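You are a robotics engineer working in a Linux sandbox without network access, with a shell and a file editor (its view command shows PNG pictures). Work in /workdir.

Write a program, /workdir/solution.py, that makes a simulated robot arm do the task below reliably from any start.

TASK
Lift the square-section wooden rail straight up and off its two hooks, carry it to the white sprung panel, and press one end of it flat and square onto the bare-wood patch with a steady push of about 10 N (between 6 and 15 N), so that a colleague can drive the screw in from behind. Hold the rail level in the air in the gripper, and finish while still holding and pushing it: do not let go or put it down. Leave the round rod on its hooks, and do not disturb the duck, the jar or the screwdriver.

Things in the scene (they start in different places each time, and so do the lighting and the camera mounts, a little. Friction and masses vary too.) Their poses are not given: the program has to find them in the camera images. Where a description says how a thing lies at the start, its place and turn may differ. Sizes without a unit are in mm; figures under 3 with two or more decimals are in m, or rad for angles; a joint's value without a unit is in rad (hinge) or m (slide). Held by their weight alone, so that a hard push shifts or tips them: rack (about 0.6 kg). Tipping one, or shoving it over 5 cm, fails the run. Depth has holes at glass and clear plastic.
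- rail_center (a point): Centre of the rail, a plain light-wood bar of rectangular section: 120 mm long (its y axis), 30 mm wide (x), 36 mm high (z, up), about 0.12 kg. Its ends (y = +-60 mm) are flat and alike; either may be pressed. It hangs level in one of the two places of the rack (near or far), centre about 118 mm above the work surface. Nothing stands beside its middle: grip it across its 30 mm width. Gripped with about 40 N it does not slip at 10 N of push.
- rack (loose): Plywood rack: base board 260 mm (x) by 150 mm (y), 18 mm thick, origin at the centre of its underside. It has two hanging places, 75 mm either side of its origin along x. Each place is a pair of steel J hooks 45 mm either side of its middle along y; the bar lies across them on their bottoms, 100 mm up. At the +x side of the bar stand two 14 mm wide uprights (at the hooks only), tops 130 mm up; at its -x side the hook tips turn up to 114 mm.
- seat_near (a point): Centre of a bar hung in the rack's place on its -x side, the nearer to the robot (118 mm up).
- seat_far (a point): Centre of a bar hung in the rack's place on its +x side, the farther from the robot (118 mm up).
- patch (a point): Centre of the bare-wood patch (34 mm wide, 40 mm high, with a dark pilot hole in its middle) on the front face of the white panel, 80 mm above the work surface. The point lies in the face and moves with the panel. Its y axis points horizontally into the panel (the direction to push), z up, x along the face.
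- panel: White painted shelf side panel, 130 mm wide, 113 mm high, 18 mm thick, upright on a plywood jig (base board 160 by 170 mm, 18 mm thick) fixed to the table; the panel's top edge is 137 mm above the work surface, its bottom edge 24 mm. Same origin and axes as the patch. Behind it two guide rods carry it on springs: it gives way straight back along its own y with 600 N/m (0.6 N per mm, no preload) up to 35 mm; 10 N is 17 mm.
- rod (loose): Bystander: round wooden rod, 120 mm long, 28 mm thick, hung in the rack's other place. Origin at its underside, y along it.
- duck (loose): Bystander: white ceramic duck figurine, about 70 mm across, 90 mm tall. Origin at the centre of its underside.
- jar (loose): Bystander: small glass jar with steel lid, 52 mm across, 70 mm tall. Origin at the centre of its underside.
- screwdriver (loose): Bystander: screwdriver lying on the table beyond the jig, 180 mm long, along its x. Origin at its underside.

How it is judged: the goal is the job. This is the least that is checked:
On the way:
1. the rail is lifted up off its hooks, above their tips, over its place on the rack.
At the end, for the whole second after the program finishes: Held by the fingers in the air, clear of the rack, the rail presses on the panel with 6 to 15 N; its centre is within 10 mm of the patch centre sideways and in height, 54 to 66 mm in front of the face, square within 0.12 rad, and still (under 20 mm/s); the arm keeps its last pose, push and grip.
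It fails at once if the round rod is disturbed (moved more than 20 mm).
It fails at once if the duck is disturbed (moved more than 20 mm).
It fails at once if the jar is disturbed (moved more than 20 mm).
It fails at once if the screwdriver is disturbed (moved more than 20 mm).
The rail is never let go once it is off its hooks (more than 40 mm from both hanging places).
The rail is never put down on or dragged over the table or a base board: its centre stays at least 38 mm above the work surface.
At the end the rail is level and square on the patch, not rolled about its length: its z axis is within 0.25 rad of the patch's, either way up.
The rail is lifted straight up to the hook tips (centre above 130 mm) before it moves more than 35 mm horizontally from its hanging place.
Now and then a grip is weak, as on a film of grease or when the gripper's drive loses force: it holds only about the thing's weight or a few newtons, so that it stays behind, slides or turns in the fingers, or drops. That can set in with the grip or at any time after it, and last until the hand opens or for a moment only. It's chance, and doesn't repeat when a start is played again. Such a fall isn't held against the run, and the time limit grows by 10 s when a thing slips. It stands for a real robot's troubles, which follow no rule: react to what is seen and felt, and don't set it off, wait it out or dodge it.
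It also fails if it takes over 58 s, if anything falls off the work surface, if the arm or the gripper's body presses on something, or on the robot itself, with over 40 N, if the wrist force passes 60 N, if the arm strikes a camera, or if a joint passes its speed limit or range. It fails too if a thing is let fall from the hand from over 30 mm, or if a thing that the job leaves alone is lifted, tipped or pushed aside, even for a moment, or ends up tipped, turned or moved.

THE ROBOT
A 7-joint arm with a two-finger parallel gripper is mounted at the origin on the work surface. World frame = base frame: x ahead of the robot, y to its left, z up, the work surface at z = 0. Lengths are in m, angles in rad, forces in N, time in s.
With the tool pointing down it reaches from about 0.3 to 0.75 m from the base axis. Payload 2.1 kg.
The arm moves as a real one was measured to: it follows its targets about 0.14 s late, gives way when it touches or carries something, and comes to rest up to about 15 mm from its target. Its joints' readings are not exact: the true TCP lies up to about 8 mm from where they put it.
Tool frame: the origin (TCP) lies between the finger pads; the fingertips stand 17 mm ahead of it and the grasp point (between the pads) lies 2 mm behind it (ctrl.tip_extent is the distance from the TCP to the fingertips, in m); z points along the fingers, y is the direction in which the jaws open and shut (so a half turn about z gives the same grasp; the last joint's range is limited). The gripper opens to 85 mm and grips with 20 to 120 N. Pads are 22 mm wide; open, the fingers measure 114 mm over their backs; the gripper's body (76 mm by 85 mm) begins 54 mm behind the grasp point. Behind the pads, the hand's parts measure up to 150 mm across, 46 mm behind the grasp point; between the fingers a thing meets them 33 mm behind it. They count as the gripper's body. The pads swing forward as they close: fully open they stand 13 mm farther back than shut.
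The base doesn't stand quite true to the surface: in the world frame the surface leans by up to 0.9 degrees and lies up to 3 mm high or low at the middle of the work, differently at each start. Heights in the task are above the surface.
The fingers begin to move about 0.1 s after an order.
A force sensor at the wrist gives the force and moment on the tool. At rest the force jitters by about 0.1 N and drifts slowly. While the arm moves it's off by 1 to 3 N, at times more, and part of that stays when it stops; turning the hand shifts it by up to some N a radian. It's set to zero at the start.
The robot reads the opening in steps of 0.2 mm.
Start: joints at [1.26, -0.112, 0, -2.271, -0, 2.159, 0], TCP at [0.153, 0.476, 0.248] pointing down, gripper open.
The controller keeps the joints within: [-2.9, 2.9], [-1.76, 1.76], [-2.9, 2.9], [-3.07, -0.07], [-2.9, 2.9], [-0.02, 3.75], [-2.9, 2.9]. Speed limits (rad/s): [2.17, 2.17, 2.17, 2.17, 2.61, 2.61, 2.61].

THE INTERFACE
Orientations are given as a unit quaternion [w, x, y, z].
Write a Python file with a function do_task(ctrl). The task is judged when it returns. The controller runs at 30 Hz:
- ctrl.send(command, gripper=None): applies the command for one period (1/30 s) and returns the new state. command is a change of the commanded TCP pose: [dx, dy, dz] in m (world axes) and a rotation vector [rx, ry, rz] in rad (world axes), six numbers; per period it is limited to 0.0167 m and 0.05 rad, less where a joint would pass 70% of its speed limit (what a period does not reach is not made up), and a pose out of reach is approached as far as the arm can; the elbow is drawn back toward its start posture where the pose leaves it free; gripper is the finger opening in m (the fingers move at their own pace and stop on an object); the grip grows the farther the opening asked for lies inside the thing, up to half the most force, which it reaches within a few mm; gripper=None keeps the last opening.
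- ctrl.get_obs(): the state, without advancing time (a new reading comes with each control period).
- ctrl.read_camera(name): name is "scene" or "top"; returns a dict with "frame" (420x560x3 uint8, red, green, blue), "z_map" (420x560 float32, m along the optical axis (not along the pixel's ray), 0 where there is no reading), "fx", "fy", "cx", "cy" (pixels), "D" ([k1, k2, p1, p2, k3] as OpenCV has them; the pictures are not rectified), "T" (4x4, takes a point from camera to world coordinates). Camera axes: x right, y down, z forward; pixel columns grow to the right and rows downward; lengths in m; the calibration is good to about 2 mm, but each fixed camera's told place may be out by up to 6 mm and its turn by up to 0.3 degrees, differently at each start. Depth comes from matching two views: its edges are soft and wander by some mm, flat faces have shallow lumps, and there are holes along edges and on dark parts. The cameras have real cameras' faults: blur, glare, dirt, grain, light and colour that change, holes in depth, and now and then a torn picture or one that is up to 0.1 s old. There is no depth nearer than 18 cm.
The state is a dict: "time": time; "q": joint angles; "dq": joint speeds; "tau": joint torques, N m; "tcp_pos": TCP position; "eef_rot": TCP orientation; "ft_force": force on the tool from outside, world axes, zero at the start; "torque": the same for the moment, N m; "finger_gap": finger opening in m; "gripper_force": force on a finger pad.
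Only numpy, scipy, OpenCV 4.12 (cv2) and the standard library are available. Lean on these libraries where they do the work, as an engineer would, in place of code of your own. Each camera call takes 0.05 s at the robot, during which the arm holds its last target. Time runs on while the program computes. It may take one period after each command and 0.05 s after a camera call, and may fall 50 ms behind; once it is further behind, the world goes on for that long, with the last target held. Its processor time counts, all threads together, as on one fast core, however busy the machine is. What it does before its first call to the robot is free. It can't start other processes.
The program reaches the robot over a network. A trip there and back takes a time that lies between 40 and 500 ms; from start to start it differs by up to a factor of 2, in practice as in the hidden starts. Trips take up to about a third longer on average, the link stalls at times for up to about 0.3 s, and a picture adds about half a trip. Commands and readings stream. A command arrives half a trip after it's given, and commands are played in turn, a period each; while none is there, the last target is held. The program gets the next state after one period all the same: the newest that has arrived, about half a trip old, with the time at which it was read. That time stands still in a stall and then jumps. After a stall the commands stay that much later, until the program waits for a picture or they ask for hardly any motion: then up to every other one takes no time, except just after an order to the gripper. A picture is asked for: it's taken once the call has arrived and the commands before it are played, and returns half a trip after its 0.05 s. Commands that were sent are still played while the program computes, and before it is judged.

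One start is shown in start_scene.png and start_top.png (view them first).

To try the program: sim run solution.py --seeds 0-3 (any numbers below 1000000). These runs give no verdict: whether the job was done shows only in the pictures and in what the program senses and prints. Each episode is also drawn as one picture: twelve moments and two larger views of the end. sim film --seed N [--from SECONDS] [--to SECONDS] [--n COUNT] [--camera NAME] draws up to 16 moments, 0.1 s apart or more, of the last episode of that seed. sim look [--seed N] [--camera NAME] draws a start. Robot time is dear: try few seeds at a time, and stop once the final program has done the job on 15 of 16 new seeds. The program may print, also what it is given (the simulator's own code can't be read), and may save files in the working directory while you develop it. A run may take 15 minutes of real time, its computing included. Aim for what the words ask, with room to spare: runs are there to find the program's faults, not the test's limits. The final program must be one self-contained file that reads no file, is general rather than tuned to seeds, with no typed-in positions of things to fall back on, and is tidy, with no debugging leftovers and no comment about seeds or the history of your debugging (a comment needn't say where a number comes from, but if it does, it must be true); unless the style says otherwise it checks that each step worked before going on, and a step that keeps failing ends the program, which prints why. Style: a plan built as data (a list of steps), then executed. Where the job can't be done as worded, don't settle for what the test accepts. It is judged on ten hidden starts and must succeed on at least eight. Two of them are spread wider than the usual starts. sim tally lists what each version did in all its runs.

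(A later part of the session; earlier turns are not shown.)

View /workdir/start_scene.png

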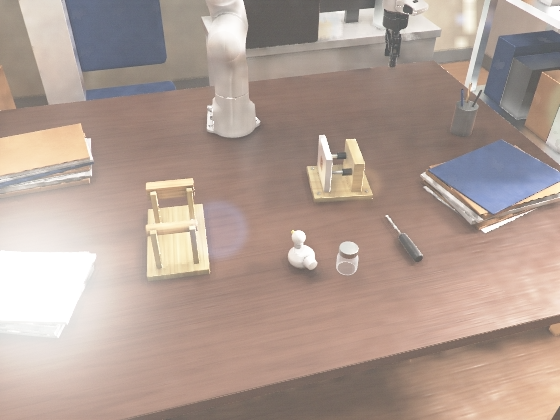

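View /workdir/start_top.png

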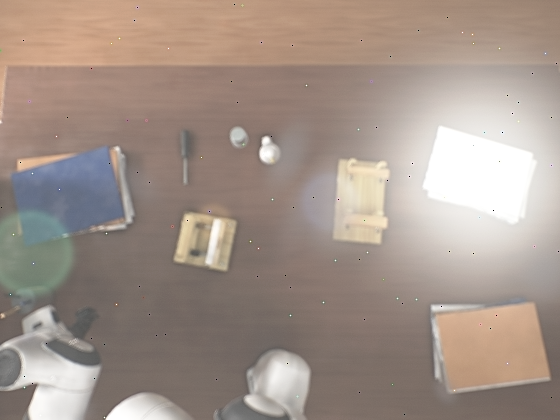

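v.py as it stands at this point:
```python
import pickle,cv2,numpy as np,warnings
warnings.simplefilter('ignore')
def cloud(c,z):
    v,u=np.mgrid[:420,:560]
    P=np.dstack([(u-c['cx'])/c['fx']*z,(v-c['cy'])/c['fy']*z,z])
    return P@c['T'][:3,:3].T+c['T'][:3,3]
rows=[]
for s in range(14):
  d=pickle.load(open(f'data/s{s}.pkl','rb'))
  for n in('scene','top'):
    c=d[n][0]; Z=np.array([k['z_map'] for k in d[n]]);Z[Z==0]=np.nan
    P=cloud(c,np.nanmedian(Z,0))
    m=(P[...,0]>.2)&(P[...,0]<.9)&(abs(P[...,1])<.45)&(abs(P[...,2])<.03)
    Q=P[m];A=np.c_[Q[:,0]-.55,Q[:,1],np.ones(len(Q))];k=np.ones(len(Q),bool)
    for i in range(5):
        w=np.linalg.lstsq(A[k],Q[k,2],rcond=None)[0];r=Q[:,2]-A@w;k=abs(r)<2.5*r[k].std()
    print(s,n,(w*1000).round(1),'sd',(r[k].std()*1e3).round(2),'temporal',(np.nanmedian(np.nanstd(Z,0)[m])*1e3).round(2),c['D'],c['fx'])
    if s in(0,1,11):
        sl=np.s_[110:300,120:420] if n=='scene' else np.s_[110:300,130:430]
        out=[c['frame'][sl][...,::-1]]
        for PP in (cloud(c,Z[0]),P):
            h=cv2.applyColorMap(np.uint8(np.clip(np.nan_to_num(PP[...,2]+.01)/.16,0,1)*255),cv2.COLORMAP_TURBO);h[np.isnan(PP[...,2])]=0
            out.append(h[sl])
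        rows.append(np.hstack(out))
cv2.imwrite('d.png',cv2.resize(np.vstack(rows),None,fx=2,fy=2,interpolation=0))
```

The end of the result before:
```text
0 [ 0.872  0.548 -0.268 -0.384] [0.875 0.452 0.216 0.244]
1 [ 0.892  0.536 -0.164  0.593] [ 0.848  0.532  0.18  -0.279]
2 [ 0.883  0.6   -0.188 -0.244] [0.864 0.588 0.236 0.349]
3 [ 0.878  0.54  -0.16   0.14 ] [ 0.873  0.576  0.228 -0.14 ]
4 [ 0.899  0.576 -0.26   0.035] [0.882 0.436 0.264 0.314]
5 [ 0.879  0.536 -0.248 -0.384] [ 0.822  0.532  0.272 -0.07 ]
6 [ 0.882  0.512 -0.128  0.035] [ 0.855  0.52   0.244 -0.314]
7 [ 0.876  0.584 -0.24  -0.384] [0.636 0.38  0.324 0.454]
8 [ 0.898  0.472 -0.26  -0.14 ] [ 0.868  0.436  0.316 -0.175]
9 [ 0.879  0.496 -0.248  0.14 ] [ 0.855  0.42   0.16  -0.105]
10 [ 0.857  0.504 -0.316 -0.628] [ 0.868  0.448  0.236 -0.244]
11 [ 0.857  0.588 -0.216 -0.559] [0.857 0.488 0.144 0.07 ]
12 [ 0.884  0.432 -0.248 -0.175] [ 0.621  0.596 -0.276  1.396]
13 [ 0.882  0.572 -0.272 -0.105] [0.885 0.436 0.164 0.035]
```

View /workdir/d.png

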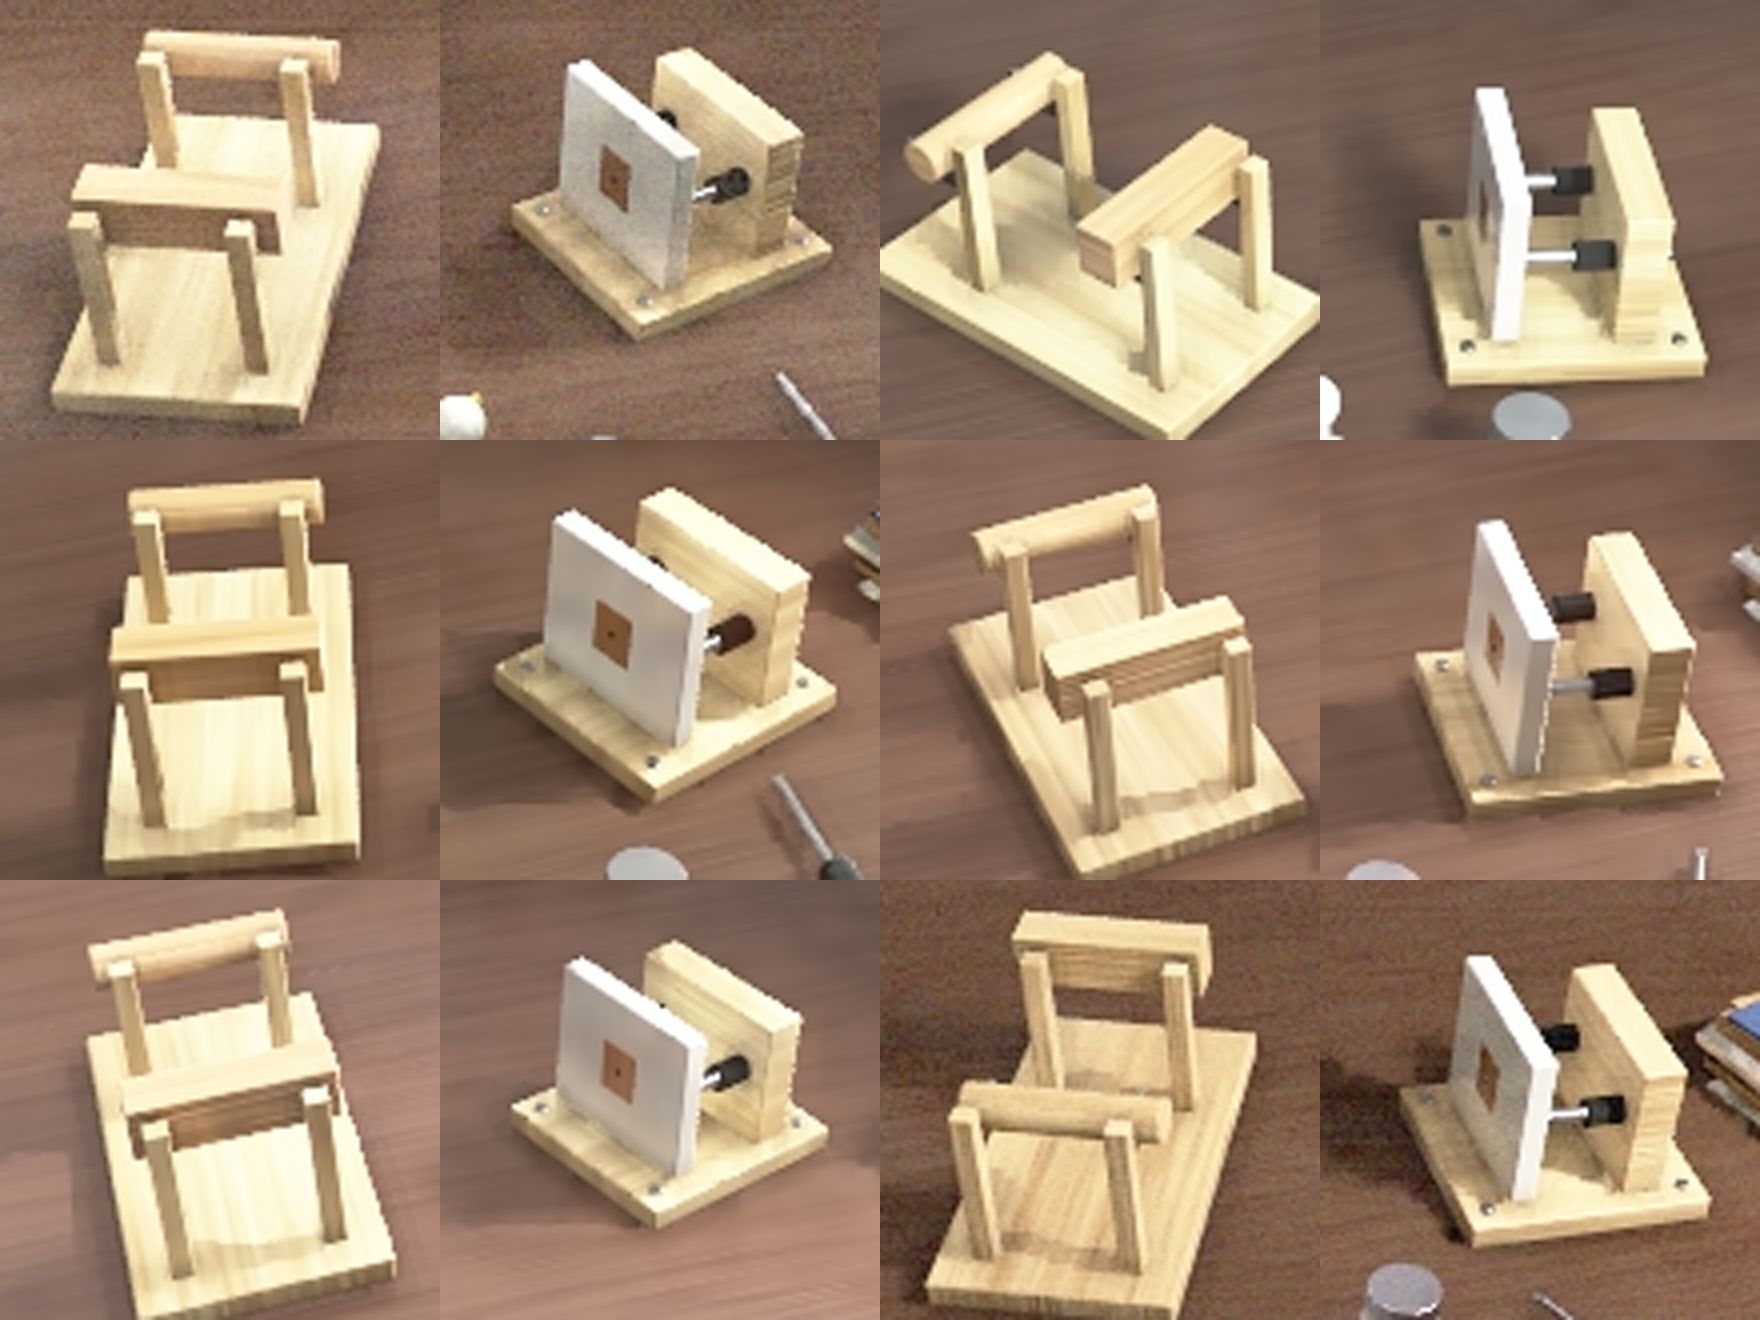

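```bash
cd /workdir; cat > vis.py <<'E'
"""Lift the square rail off its hooks and press one end of it onto the panel's patch.

The rack and the jig are found in depth and refined by fitting box models to picture edges.
The held rail is then measured against the panel in the same pictures, so that the errors of
the camera mounts and of the joint readings cancel. The push is closed on the wrist force.
"""
from collections import deque, namedtuple

import cv2
import numpy as np
from scipy import ndimage
from scipy.spatial.transform import Rotation

# ---------------------------------------------------------------- shapes

X, Y, UP = np.eye(3)


class Pose(namedtuple("Pose", "pos rot")):
    def to_world(self, points):
        return self.rot.apply(points) + self.pos

    def to_local(self, points):
        return self.rot.apply(points - self.pos, inverse=True)

    def shifted(self, x=0.0, y=0.0, z=0.0):
        """This pose moved along its own axes."""
        return Pose(self.to_world(np.array([x, y, z])), self.rot)


def box(x, y, z):
    """Lower and upper corner in m, from three ranges in mm."""
    return np.array([x, y, z], float).T / 1000


RAIL = box((-15, 15), (-60, 60), (-18, 18))
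RAIL_WIDTH, RAIL_LENGTH, RAIL_HEIGHT = RAIL[1] - RAIL[0]
SEAT_X, SEAT_Z, PATCH_Z = 0.075, 0.118, 0.080

# Rack and jig have their origins on the work surface, the jig's below the patch.
RACK_BOARD = box((-130, 130), (-75, 75), (0, 18))
RACK_POSTS = [box((x + 19, x + 33), (y - 7, y + 7), (18, 130)) for x in (-75, 75) for y in (-45, 45)]
RACK_BARS = [box((x - 15, x + 15), (-60, 60), (100, 132)) for x in (-75, 75)]
JIG = [box((-80, 80), (-40, 130), (0, 18)),
       box((-65, 65), (0, 18), (24, 137)),
       box((-65, 65), (78, 108), (18, 122))]


class StepFailed(Exception):
    """A step did not do its work; `recovery` names the step to go on from, if there is one."""

    def __init__(self, why, recovery=None):
        super().__init__(why)
        self.recovery = recovery


def turn(axis, angle):
    return Rotation.from_rotvec(np.asarray(axis) * angle)


def first_hit(origin, targets, solids):
    """Where each ray first meets the (pose, boxes) solids, as a share of the way to its target."""
    nearest = np.full(len(targets), np.inf)
    for pose, boxes in solids:
        start = pose.to_local(origin)
        rays = pose.to_local(targets) - start + 1e-12
        for corners in boxes:
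            a, b = (corners[0] - start) / rays, (corners[1] - start) / rays
            enter, leave = np.minimum(a, b).max(1), np.maximum(a, b).min(1)
            nearest = np.where(enter < leave, np.minimum(nearest, enter), nearest)
    return nearest


# ---------------------------------------------------------------- vision

CAMERAS = ("scene", "top")
MAP_CORNER, MAP_CELL, MAP_SHAPE = np.array([0.10, -0.65]), 0.005, (170, 260)
MAP_MIDDLE = np.append(MAP_CORNER + MAP_CELL * np.array(MAP_SHAPE) / 2, 0.0)


class View:
    """Several pictures from one camera merged by their median, which drops grain and torn frames."""

    def __init__(self, shots, pose=None):
        shot = shots[0]
        self.K = np.array([[shot["fx"], 0, shot["cx"]], [0, shot["fy"], shot["cy"]], [0, 0, 1]])
        self.D = np.asarray(shot["D"], float)
        self.pose = pose or Pose(shot["T"][:3, 3], Rotation.from_matrix(shot["T"][:3, :3]))
        self.frames = [s["frame"] for s in shots]
        depths = np.sort([s["z_map"] for s in shots], axis=0)
        holes = (depths == 0).sum(0, keepdims=True)
        middle = [np.minimum((holes + len(shots) - k) // 2, len(shots) - 1) for k in (0, 1)]
        self.depth = np.take_along_axis(depths, np.concatenate(middle), 0).mean(0)

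    def project(self, points):
        local = self.pose.to_local(points)
        return cv2.projectPoints(local, np.zeros(3), np.zeros(3), self.K, self.D)[0][:, 0]

    def cloud(self, stride=1):
        v, u = np.array(np.nonzero(self.depth[::stride, ::stride])) * stride
        rays = cv2.undistortPoints(np.float32(np.c_[u, v])[:, None], self.K, self.D)[:, 0]
        return self.pose.to_world(np.c_[rays, np.ones(len(rays))] * self.depth[v, u, None])

    def colours(self, pixels):
        pixels = np.float32(pixels)
        return np.median([cv2.remap(f, pixels, None, cv2.INTER_LINEAR) for f in self.frames], axis=0)


def fit_surface(view):
    """The work surface as one camera sees it, as a pose at the middle of the work."""
    points = view.cloud(stride=3) - MAP_MIDDLE
    points = points[(np.abs(points) < [0.35, 0.45, 0.035]).all(1)]
    if len(points) < 500:
        raise StepFailed("a camera gives no depth on the work surface", "survey")
    design = np.c_[points[:, :2], np.ones(len(points))]
    keep = np.ones(len(points), bool)
    for _ in range(6):
        plane = np.linalg.lstsq(design[keep], points[keep, 2], rcond=None)[0]
        miss = points[:, 2] - design @ plane
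        keep = np.abs(miss) < 2.5 * miss[keep].std()
    return Pose(MAP_MIDDLE + plane[2] * UP, Rotation.from_rotvec([plane[1], -plane[0], 0]))


def level_views(views):
    """Correct the camera poses so that all see one work surface, and return its pose."""
    seen = [fit_surface(view) for view in views]
    lean = Rotation.concatenate([s.rot for s in seen]).mean()
    surface = Pose(MAP_MIDDLE, lean)
    for view, own in zip(views, seen):
        view.pose = Pose(surface.to_world(own.to_local(view.pose.pos)), lean * own.rot.inv() * view.pose.rot)
    return surface


def height_map(views, surface):
    """Heights above the work surface on a grid, leaving out the robot and other tall things."""
    points = surface.to_local(np.vstack([view.cloud() for view in views])) + MAP_MIDDLE
    cells = np.round((points[:, :2] - MAP_CORNER) / MAP_CELL).astype(int)
    keep = ((cells >= 0) & (cells < MAP_SHAPE)).all(1) & (points[:, 2] < 0.16)
    heights = np.zeros(MAP_SHAPE, np.float32)
    np.maximum.at(heights, tuple(cells[keep].T), np.float32(points[keep, 2]))
    return cv2.morphologyEx(heights, cv2.MORPH_CLOSE, np.ones((3, 3)))


def match_heights(heights, surface, boxes, yaws):
    """Best place and turn of a box model in a height map: (correlation, pose)."""
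    half = 30
    grid = np.mgrid[-half:half + 1, -half:half + 1, 0:1].reshape(3, -1).T * MAP_CELL
    found = []
    for yaw in yaws:
        local = turn(UP, -yaw).apply(grid)[:, :2]
        template = np.zeros(len(grid), np.float32)
        for low, high in boxes:
            template[((local > low[:2] - 0.002) & (local < high[:2] + 0.002)).all(1)] = high[2]
        scores = cv2.matchTemplate(heights, template.reshape(2 * half + 1, -1), cv2.TM_CCOEFF_NORMED)
        tall = ndimage.maximum_filter(heights, half)[half:-half, half:-half] > 0.7 * template.max()
        _, score, _, cell = cv2.minMaxLoc(scores * tall)
        found.append((score, yaw, cell[::-1]))
    score, yaw, cell = max(found)
    place = np.append(MAP_CORNER + MAP_CELL * (np.array(cell) + half), 0.0)
    return score, Pose(surface.to_world(place - MAP_MIDDLE), surface.rot * turn(UP, yaw))


def edge_points(boxes, spacing=0.005):
    """Points along the edges of the boxes, and the edges' directions."""
    points, directions = [], []
    for corners in boxes:
        for axis in range(3):
            b, c = (axis + 1) % 3, (axis + 2) % 3
            steps = np.arange(corners[0, axis] + 0.003, corners[1, axis] - 0.002, spacing)
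            for i, j in np.ndindex(2, 2):
                line = np.empty((len(steps), 3))
                line[:, axis], line[:, b], line[:, c] = steps, corners[i, b], corners[j, c]
                points.append(line)
                directions.append(np.tile(np.eye(3)[axis], (len(steps), 1)))
    return np.vstack(points), np.vstack(directions)


def nudged(pose, change):
    """The pose moved and turned by six numbers in its own axes."""
    return Pose(pose.to_world(change[:3]), pose.rot * Rotation.from_rotvec(change[3:]))


class EdgeEvidence:
    """How strong the picture's edges are under a model's visible edges, for small changes of pose."""
    REACH, STEP = 14.0, 0.25

    def __init__(self, view, pose, boxes, others):
        local, directions = edge_points(boxes)
        visible = first_hit(view.pose.pos, pose.to_world(local), [(pose, boxes), *others]) > 0.9995
        self.count = int(visible.sum())
        if not self.count:
            return
        local, directions = local[visible], directions[visible]
        pixels = view.project(pose.to_world(local))
        along = view.project(pose.to_world(local + 1e-3 * directions)) - pixels
        normals = along[:, ::-1] * [1, -1] / np.linalg.norm(along, axis=1, keepdims=True)
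        moved = [view.project(nudged(pose, 1e-4 * e).to_world(local)) - pixels for e in np.eye(6)]
        self.jacobian = np.float32((np.array(moved) * normals).sum(2) / 1e-4 / self.STEP)
        offsets = np.arange(-self.REACH, self.REACH + self.STEP, self.STEP)
        colours = view.colours(pixels[:, None] + offsets[:, None] * normals[:, None])
        slope = ndimage.gaussian_filter1d(colours, 0.6 / self.STEP, axis=1, order=1) / self.STEP
        slope = np.linalg.norm(slope, axis=2)
        self.strength = np.float32(slope / (slope.max(1, keepdims=True) + 15.0))
        self.strength[:, [0, -1]] = 0

    def score(self, changes):
        if not self.count:
            return np.zeros(len(changes))
        index = (np.float32(changes) @ self.jacobian + (self.REACH / self.STEP + 0.5)).astype(np.int32)
        index = np.clip(index, 0, self.strength.shape[1] - 1)
        return self.strength[np.arange(self.count), index].sum(1)


def fit_edges(views, pose, boxes, reach, others=(), steps=13):
    """Search within `reach` (six numbers) for the pose whose edges best meet the pictures' edges.

    Returns the pose and its mean edge strength (0 to 1). `others` are solids that hide edges.
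    """
    reach = np.array(reach, float)
    for count in (steps, 7, 7):
        axes = [np.linspace(-r, r, count) if r else [0.0] for r in reach]
        changes = np.stack(np.meshgrid(*axes), -1).reshape(-1, 6)
        evidence = [EdgeEvidence(view, pose, boxes, others) for view in views]
        scores = sum(e.score(changes) for e in evidence) / max(1, sum(e.count for e in evidence))
        pose = nudged(pose, changes[scores.argmax()])
        reach *= 2.2 / (count - 1)
    return pose, scores.max()
E
cat > t1.py <<'E'
from vis import *
import vis,pickle,time,sys
def draw(view,solids,c,S=4,h=55,oth=()):
    u,v=view.project(c[None])[0].astype(int);u=max(u,h);v=max(v,h)
    im=np.uint8(np.median(view.frames,0))[v-h:v+h,u-h:u+h,::-1];im=cv2.resize(im,(2*h*S,2*h*S),interpolation=cv2.INTER_CUBIC)
    for p,b in solids:
        P=p.to_world(edge_points(b)[0]);P=P[first_hit(view.pose.pos,P,list(solids)+list(oth))>.9995]
        if len(P):
          for q in (view.project(P)-[u-h,v-h]+.5)*S-.5: cv2.circle(im,tuple(np.round(q).astype(int)),1,(255,0,0),-1)
    return im
if __name__=='__main__':
  ims=[];F=[]
  for s in range(14):
    d=pickle.load(open(f'data/s{s}.pkl','rb'));t=time.process_time()
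    V=[View(d[c][:3]) for c in CAMERAS];S=level_views(V);H=height_map(V,S)
    a,r=match_heights(H,S,[RACK_BOARD]+RACK_BARS,np.radians(np.arange(-90,90,5)));b,j=match_heights(H,S,JIG,np.radians(np.arange(-180,180,5)))
    o=f'{s} {a:.2f} {b:.2f}'
    for p,B,oc in((r,[RACK_BOARD]+RACK_POSTS,[(r,RACK_BARS)]),(j,JIG,[])):
      for v in V:
        q,sc=fit_edges([v],p,B,[.018,.018,0,0,0,.1],oc)
        o+=f' | {(p.to_local(q.pos)[:2]*1e3).round(1)} {(p.rot.inv()*q.rot).as_rotvec()[2]:.3f} {sc:.2f}'
        if s in(0,1,11):ims.append(draw(v,[(q,B)],q.to_world(np.array([0,.02,.06]))))
        F.append((v,q,B is JIG,v is V[0]))
    print(o,round(time.process_time()-t,2))
  cv2.imwrite('d.png',np.vstack([np.hstack(ims[i:i+4]) for i in(0,4,8)]))
  for isj,B,idx in((True,JIG,[[0],[1],[2]]),(False,[RACK_BOARD]+RACK_POSTS,[[0],[1,2,3,4]])):
    for I in idx:
      out=[]
      for ax in range(3):
        for sd in(0,1):
          ds=np.arange(-8,9)*1e-3;sc=[]
          for dd in ds:
            C=[b.copy() for b in B]
            for i in I:C[i][sd,ax]+=dd
            E=[EdgeEvidence(v,q,C,[]) for v,q,k,sn in F if k==isj and sn]
            sc.append(sum(e.score(np.zeros((1,6)))[0]/e.count for e in E))
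          out.append(round(ds[np.argmax(sc)]*1e3))
      print(isj,I,out)
E
python3 t1.py
```

View /workdir/d.png

```text
0 0.76 0.74 | [-6.9 -1.5] -0.019 0.54 | [0.7 2.7] -0.017 0.59 | [-3.8 -5.6] -0.017 0.32 | [-8.6  6. ] -0.017 0.43 1.46
1 0.78 0.79 | [-2.6 -5.3] 0.007 0.50 | [-3.7  6. ] 0.014 0.51 | [ 8.6 -3. ] 0.008 0.40 | [-18.7  11.3] 0.016 0.37 1.59
2 0.76 0.74 | [-2.4  1.9] -0.042 0.62 | [1.5 1.4] -0.039 0.52 | [-1.6 -8. ] -0.027 0.31 | [-5.9  5.6] -0.033 0.40 1.28
3 0.79 0.80 | [0.8 3. ] -0.027 0.49 | [3.7 1.1] -0.017 0.48 | [ 9.7 -2.6] 0.021 0.41 | [12.  -0.3] 0.029 0.45 1.31
4 0.78 0.72 | [4.1 0.4] 0.021 0.61 | [3.7 4.1] 0.021 0.50 | [-2.7  0.4] -0.019 0.43 | [0.8 3.8] -0.002 0.42 1.23
5 0.79 0.79 | [ 1.1 -1.3] -0.042 0.54 | [0.6 7.9] -0.044 0.49 | [ 5.7 -1.9] 0.014 0.45 | [8.3 4.9] 0.014 0.37 1.34
6 0.80 0.82 | [-0.1  2.3] 0.039 0.55 | [-3.9  3.1] 0.042 0.56 | [ 7.5 -0.1] 0.029 0.41 | [4.9 3. ] 0.026 0.37 1.25
7 0.77 0.72 | [-3.8  6.7] -0.008 0.55 | [-0.4  5.7] 0.000 0.60 | [4.5 1.5] -0.010 0.41 | [ 2.2 -0.7] 0.027 0.41 1.26
8 0.78 0.76 | [1. 7.] -0.052 0.60 | [-0.4  7.6] -0.045 0.55 | [1.9 1.1] -0.004 0.41 | [ 0.  -0.7] 0.017 0.41 1.25
9 0.74 0.81 | [-7.5  1.9] -0.013 0.56 | [9.7 3. ] -0.008 0.27 | [-11.7   0.7] -0.035 0.42 | [-15.    5.6] -0.058 0.33 1.33
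10 0.76 0.82 | [1.2 7.7] -0.060 0.53 | [-3.4  2.7] -0.067 0.61 | [7.1 4.9] 0.008 0.41 | [-1.1  3.8] 0.013 0.40 1.26
11 0.79 0.81 | [1.1 4.1] -0.002 0.53 | [-10.5  12. ] -0.006 0.24 | [10.1 -3.7] 0.033 0.45 | [-16.8   8.7] 0.014 0.27 1.45
12 0.76 0.78 | [-0.4  3.7] -0.027 0.52 | [-1.1 10.1] -0.018 0.53 | [11.2 -1.5] 0.067 0.46 | [12.7  3. ] 0.066 0.36 1.28
13 0.75 0.80 | [-0.  -4.1] -0.025 0.60 | [5.3 0.7] -0.021 0.48 | [-6.  -2.6] -0.077 0.43 | [0.6 7.8] -0.096 0.39 1.31
True [0] [0, -1, 8, 8, 3, 1]
True [1] [0, 0, 0, 0, -8, -1]
True [2] [4, 2, 1, 0, -5, -2]
False [0] [0, 0, 0, 0, 2, -1]
False [1, 2, 3, 4] [1, 0, 0, 0, -4, 0]
```

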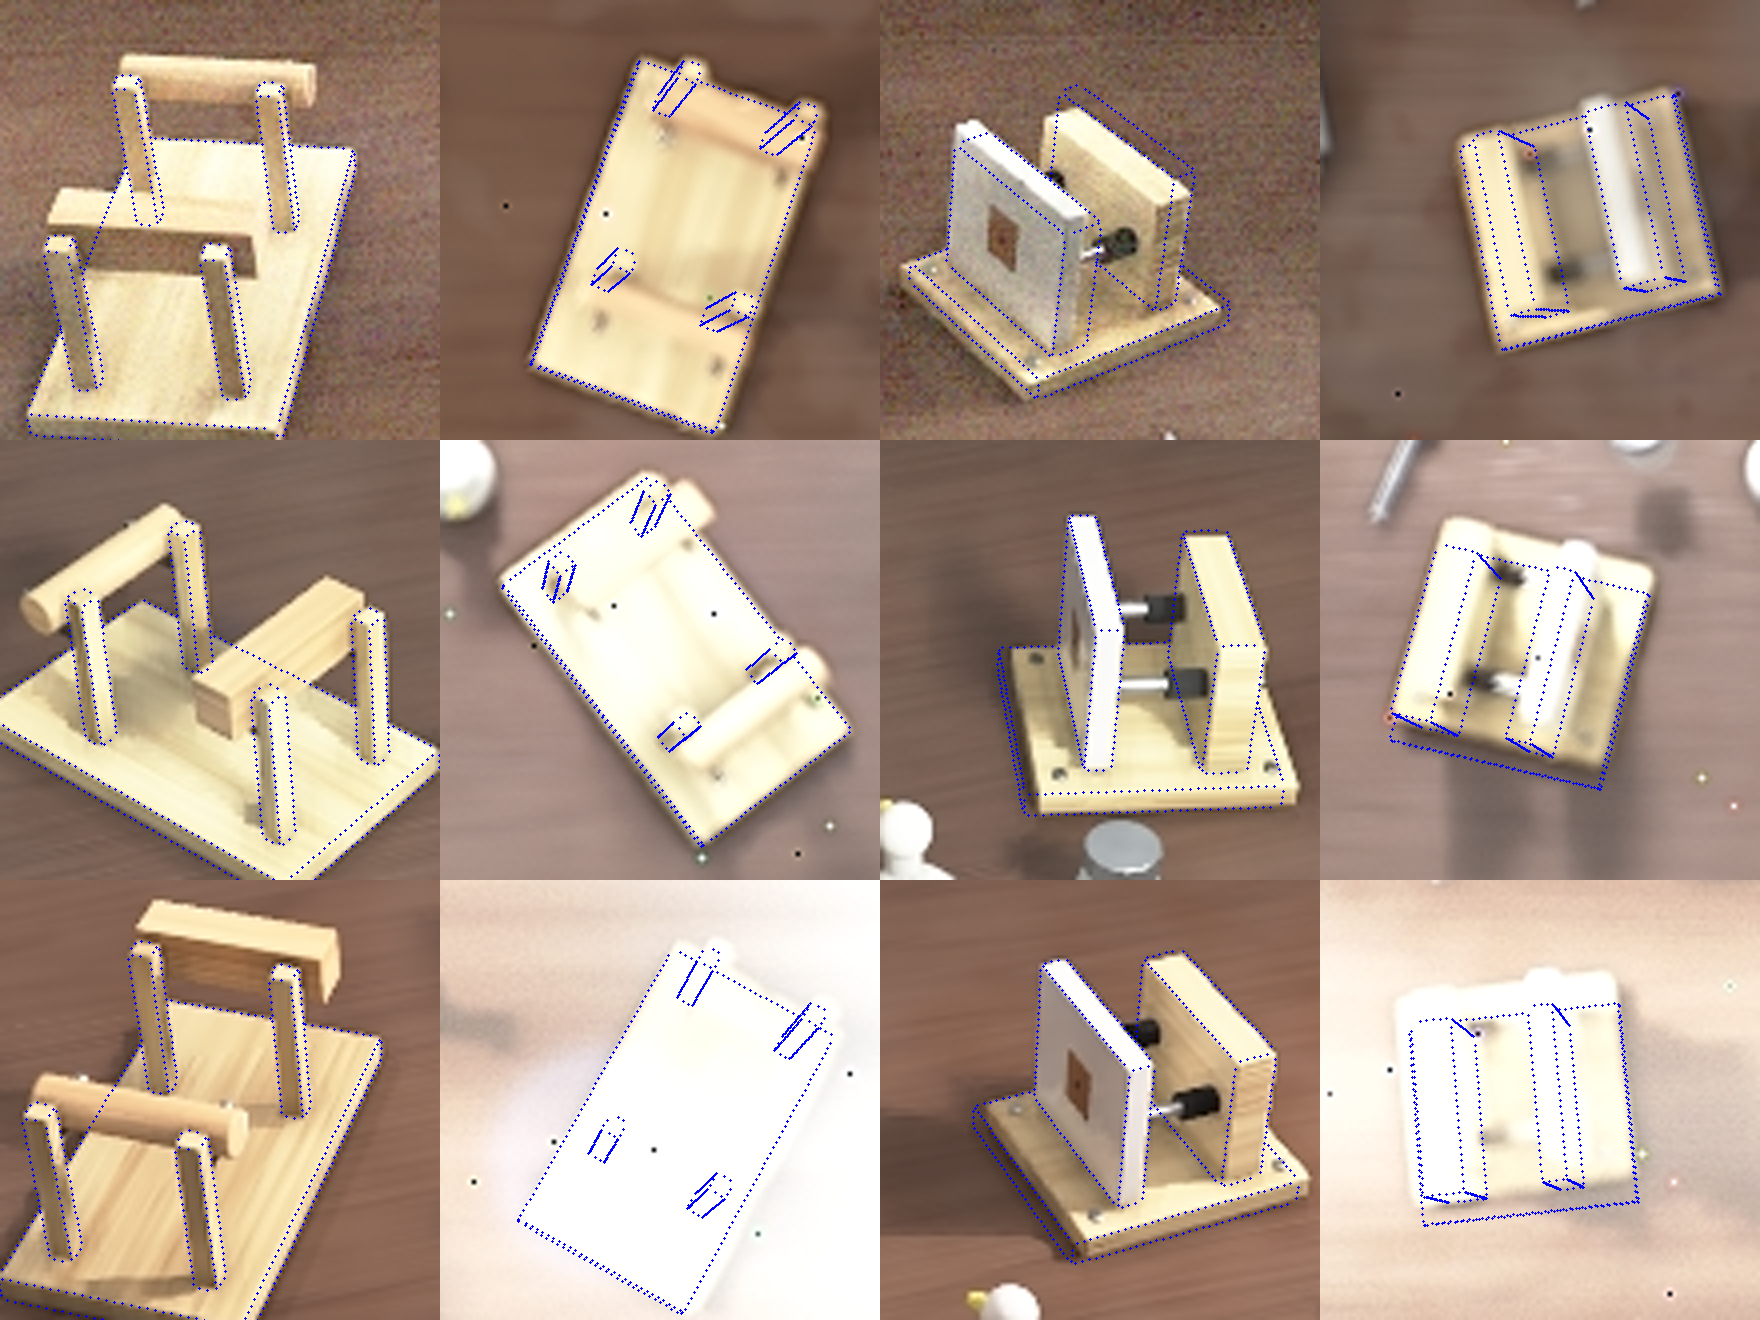

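```bash
cd /workdir; python3 - <<'E'
s=open('vis.py').read()
s=s.replace("(-40, 130)","(-32, 138)").replace("(78, 108), (18, 122)","(78, 108), (18, 120)")
a=s.index("        start = pose.to_local(origin)");b=s.index("            nearest = np.where")
s=s[:a]+'''        start = pose.to_local(origin)
        pace = np.ascontiguousarray(1 / (pose.to_local(targets) - start + 1e-12).T)
        for corners in boxes:
            a, b = (corners - start)[:, :, None] * pace
            enter, leave = np.minimum(a, b).max(0), np.maximum(a, b).min(0)
'''+s[b:]
s=s.replace("return self.rot.apply(points) + self.pos","return points @ self.rot.as_matrix().T + self.pos").replace("return self.rot.apply(points - self.pos, inverse=True)","return (points - self.pos) @ self.rot.as_matrix()")
a=s.index("    def cloud");b=s.index("    def colours")
s=s[:a]+'''    def unproject(self, u, v, depth):
        rays = cv2.undistortPoints(np.float32(np.c_[u, v])[:, None], self.K, self.D)[:, 0]
        return self.pose.to_world(np.c_[rays, np.ones(len(rays))] * np.reshape(depth, (-1, 1)))

    def cloud(self, stride=1):
        v, u = np.array(np.nonzero(self.depth[::stride, ::stride])) * stride
        return self.unproject(u, v, self.depth[v, u])

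'''+s[b:]
s=s.replace("class StepFailed",'TABLE = box((-900, 900), (-900, 900), (-10, 0))\n\n\nclass StepFailed').replace("120))]\n\n\nTABLE","120))]\nTABLE")
s+='''

class DepthEvidence:
    """The depth around a model, to be compared with the same pixels rendered from it."""
    SOFTNESS = 1.3
    NOISE = 0.006

    def __init__(self, view, pose, boxes, others, margin=6):
        self.view = view
        outline = view.project(pose.to_world(edge_points(boxes, 0.01)[0]))
        low = np.maximum(outline.min(0).astype(int) - margin, 0)
        high = np.minimum(outline.max(0).astype(int) + margin + 1, view.depth.shape[::-1])
        v, u = np.mgrid[low[1]:high[1], low[0]:high[0]]
        self.seen = view.depth[v, u]
        self.targets = view.unproject(u.ravel(), v.ravel(), 1.0)
        self.background = first_hit(view.pose.pos, self.targets, others)

    def miss(self, pose, boxes):
        depth = np.minimum(self.background, first_hit(self.view.pose.pos, self.targets, [(pose, boxes)]))
        depth = cv2.GaussianBlur(depth.reshape(self.seen.shape), (0, 0), self.SOFTNESS)
        return (self.seen - depth)[self.seen > 0]


def fit_depth(view, pose, boxes, others, rounds=8):
    """Slide and turn a model on the surface until its rendered depth matches the camera's."""
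    evidence = DepthEvidence(view, pose, boxes, others)
    probes = np.eye(6)[[0, 1, 5]] * [[0.003], [0.003], [0.04]]
    for k in range(rounds):
        if k % 4 == 0:
            jacobian = np.transpose([evidence.miss(nudged(pose, -p), boxes) - evidence.miss(nudged(pose, p), boxes)
                                     for p in probes]) / 2
            spread = np.hypot(evidence.NOISE, 0.7 * np.linalg.norm(jacobian[:, :2], axis=1))
        miss = evidence.miss(pose, boxes)
        weight = 1 / np.hypot(spread, miss / 3)
        step = np.linalg.lstsq(jacobian * weight[:, None], miss * weight, rcond=None)[0]
        pose = nudged(pose, step @ probes)
    return pose
'''
open('vis.py','w').write(s)
E
cat > t2.py <<'E'
from t1 import *
np.set_printoptions(suppress=True,linewidth=200)
def df(p,q):return np.r_[p.to_local(q.pos)[:2]*1e3,(p.rot.inv()*q.rot).as_rotvec()[2]*100].round(1)
for s in range(14):
    d=pickle.load(open(f'data/s{s}.pkl','rb'));t=time.process_time()
    V=[View(d[c][:3]) for c in CAMERAS];S=level_views(V);H=height_map(V,S)
    a,r=match_heights(H,S,[RACK_BOARD]+RACK_BARS+RACK_POSTS,np.radians(np.arange(-90,90,6)));b,j=match_heights(H,S,JIG,np.radians(np.arange(-180,180,6)))
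    o=f'{s} {a:.2f} {b:.2f} {time.process_time()-t:.2f}';T=[(S,[TABLE])]
    for p,B,oc in((j,JIG,[]),(r,[RACK_BOARD]+RACK_POSTS,RACK_BARS)):
        ds,dt=[fit_depth(v,p,B+oc,T) for v in V]
        es,sc=fit_edges(V[:1],ds,B,[.012,.012,0,0,0,.06],[(ds,oc)]);et,sct=fit_edges(V[1:],dt,B,[.006,.006,0,0,0,.04],[(dt,oc)])
        o+=f'\n   scene e-d {df(ds,es)} {sc:.2f} top e-d {df(dt,et)} {sct:.2f} top-scene {((dt.pos-es.pos)*1e3).round(1)[:2]} {df(es,dt)[2]}'
    o+='\n   '
    for x in(-1,1):
        p=es.shifted(x*SEAT_X,0,SEAT_Z)
        q,sc=fit_edges(V[:1],p,[RAIL],[.003,.01,0,0,0,0],[(es,RACK_POSTS)],7)
        L=p.to_local(V[0].cloud());n=((abs(L)<[.03,.03,.04]).all(1)).sum()*np.sum((p.pos-V[0].pose.pos)**2)
        L=dt.shifted(x*SEAT_X,0,SEAT_Z).to_local(V[1].cloud());h=np.median(L[(abs(L)<[.011,.05,.03]).all(1),2])
        o+=f' | {df(p,q)} {sc:.2f} n {n:.0f} h {h*1e3:.1f}'
    print(o,round(time.process_time()-t,2))
E
OPENBLAS_NUM_THREADS=1 python3 t2.py
```

```text
0 0.78 0.75 0.31
   scene e-d [-1.5 -2.5  0.9] 0.39 top e-d [ 3.  -6.4 -0.7] 0.43 top-scene [ 9.4 -5. ] -0.0
   scene e-d [ 1.7  0.5 -0.4] 0.56 top e-d [-0.7  0.9 -0.4] 0.61 top-scene [ 8.4 -0.1] 1.2
    | [1.3 4.6 0. ] 0.19 n 363 h 4.2 | [-0.8  5.4  0. ] 0.54 n 790 h 16.3 0.62
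1 0.81 0.80 0.26
   scene e-d [-1.1  2.  -1.4] 0.52 top e-d [2.4 2.5 1.8] 0.38 top-scene [-7.2  7. ] -1.1
   scene e-d [-0.5 -0.7 -0.3] 0.50 top e-d [-2.6  1.   2.6] 0.49 top-scene [-4.6  8.9] -0.3
    | [-4.4  7.   0. ] 0.14 n 358 h 4.5 | [ 0.7 -5.   0. ] 0.55 n 603 h 15.8 0.58
2 0.79 0.74 0.25
   scene e-d [-0.5  0.3 -1. ] 0.51 top e-d [ 1.4  3.1 -0.2] 0.44 top-scene [ 3.6 -2.3] 0.2
   scene e-d [ 1.  -0.7  1. ] 0.62 top e-d [-1.8  2.9  0.4] 0.57 top-scene [ 4.4 -3.7] -0.6
    | [-4.5  4.2  0. ] 0.24 n 508 h 4.9 | [-1.8  0.4  0. ] 0.48 n 736 h 16.5 0.54
3 0.81 0.81 0.25
   scene e-d [ 2.5 -0.3 -2.1] 0.50 top e-d [ 1.5  2.4 -0.1] 0.50 top-scene [-0. -2.] 0.6
   scene e-d [ 2.7  1.3 -1.3] 0.50 top e-d [1.  5.5 2. ] 0.48 top-scene [ 2.4 -6. ] -1.1
    | [-4.1 -1.7  0. ] 0.14 n 375 h 5.4 | [-0.4 -4.2  0. ] 0.60 n 644 h 16.4 0.57
4 0.81 0.73 0.26
   scene e-d [-1.5  2.3 -3. ] 0.51 top e-d [-0.9  2.3  1.9] 0.49 top-scene [ 3.5 -2.1] -1.3
   scene e-d [ 2.5 -0.7  0.7] 0.62 top e-d [2.6 2.6 1.3] 0.52 top-scene [-3.1  0.6] -0.7
    | [ 2.2 -2.1  0. ] 0.16 n 445 h 5.9 | [-1.8  1.2  0. ] 0.50 n 736 h 15.1 0.56
5 0.82 0.79 0.25
   scene e-d [ 2.3  2.3 -1.9] 0.53 top e-d [-0.7  2.1 -0.7] 0.40 top-scene [3.3 1.3] -0.2
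   scene e-d [ 1.5  2.3 -0.2] 0.54 top e-d [ 0.3  5.3 -2.4] 0.50 top-scene [0.3 4.1] 2.3
    | [-2.1 -1.7  0. ] 0.63 n 714 h 15.1 | [0.9 6.2 0. ] 0.16 n 405 h 4.2 0.56
6 0.82 0.82 0.25
   scene e-d [ 0.7  0.2 -2.7] 0.48 top e-d [1.9 2.3 0.9] 0.45 top-scene [-4.6 -1.8] 0.1
   scene e-d [0.5 2.  1.7] 0.55 top e-d [-2.2  2.1  2.3] 0.58 top-scene [-1.8 -2. ] -1.9
    | [0.2 1.2 0. ] 0.56 n 700 h 16.9 | [  0. -10.   0.] 0.17 n 456 h 4.5 0.56
7 0.80 0.73 0.26
   scene e-d [2.4 0.5 3.6] 0.50 top e-d [-0.   1.1  2.1] 0.48 top-scene [-1.4 -7.3] -1.7
   scene e-d [3.  0.3 1.5] 0.56 top e-d [-0.7  2.5  2.1] 0.65 top-scene [ 2.8 -4.7] -0.8
    | [3.3 4.6 0. ] 0.19 n 433 h 5.5 | [-0.8 -0.   0. ] 0.55 n 741 h 15.6 0.57
8 0.81 0.77 0.25
   scene e-d [ 4.2 -0.3 -0.9] 0.51 top e-d [0.7 0.8 0.8] 0.50 top-scene [-3.7 -3.4] -0.2
   scene e-d [ 3.3  1.8 -1.3] 0.62 top e-d [ 0.9  3.1 -0.2] 0.55 top-scene [-3.5 -2.5] 0.8
    | [-2.8 -0.8  0. ] 0.57 n 697 h 15.3 | [-1.5 -2.8  0. ] 0.12 n 439 h 4.9 0.55
9 0.76 0.82 0.25
   scene e-d [ 2.8  1.  -1. ] 0.54 top e-d [ 1.3  1.1 -4.3] 0.30 top-scene [14.2 -3. ] 1.3
   scene e-d [ 4.  -0.7 -0.3] 0.57 top e-d [5.9 4.3 0.2] 0.28 top-scene [11.4 -1.4] 0.1
    | [-0.8  4.6  0. ] 0.54 n 722 h 16.1 | [-4.5 -0.8  0. ] 0.22 n 412 h 2.8 0.56
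10 0.80 0.83 0.25
   scene e-d [ 4.1  0.5 -2.3] 0.53 top e-d [2.  3.7 0.1] 0.49 top-scene [-10.8  -5.1] 0.7
   scene e-d [1.3 0.3 0.4] 0.53 top e-d [-1.1  2.5 -1.4] 0.61 top-scene [-7.6 -4.5] 1.3
    | [-2.7 -5.4  0. ] 0.17 n 351 h 2.1 | [-0.3  5.4  0. ] 0.59 n 628 h 15.4 0.57
11 0.82 0.81 0.25
   scene e-d [ 0.8 -1.   1.9] 0.52 top e-d [-1.9 -2.6  1.8] 0.24 top-scene [-5.5  6.2] -1.9
   scene e-d [2.5 0.7 0.4] 0.53 top e-d [-6.   4.7  1.6] 0.28 top-scene [-3.4  5.3] -1.6
    | [0.2 5.4 0. ] 0.64 n 684 h 15.5 | [ 3.1 -8.3  0. ] 0.15 n 378 h 3.4 0.55
12 0.79 0.78 0.25
   scene e-d [ 1.1  1.  -0.4] 0.52 top e-d [2. 2. 0.] 0.45 top-scene [0.  1.6] 0.6
   scene e-d [ 0.1  1.3 -2.5] 0.52 top e-d [ 2.   3.6 -1.3] 0.52 top-scene [-1.8  3.1] 2.1
    | [-4.5 -3.3  0. ] 0.24 n 407 h 4.4 | [-0.5  4.2  0. ] 0.42 n 748 h 14.5 0.55
13 0.78 0.80 0.25
   scene e-d [ 1.5 -1.3 -1.1] 0.51 top e-d [-2.1  2.3 -4.2] 0.45 top-scene [6.8 0.5] 2.8
   scene e-d [ 3.3 -0.7  0. ] 0.59 top e-d [ 2.1 -0.5  1.3] 0.52 top-scene [4.5 5.2] -0.9
    | [3.3 5.8 0. ] 0.20 n 351 h 4.8 | [-1.8  5.   0. ] 0.51 n 768 h 14.6 0.55
```

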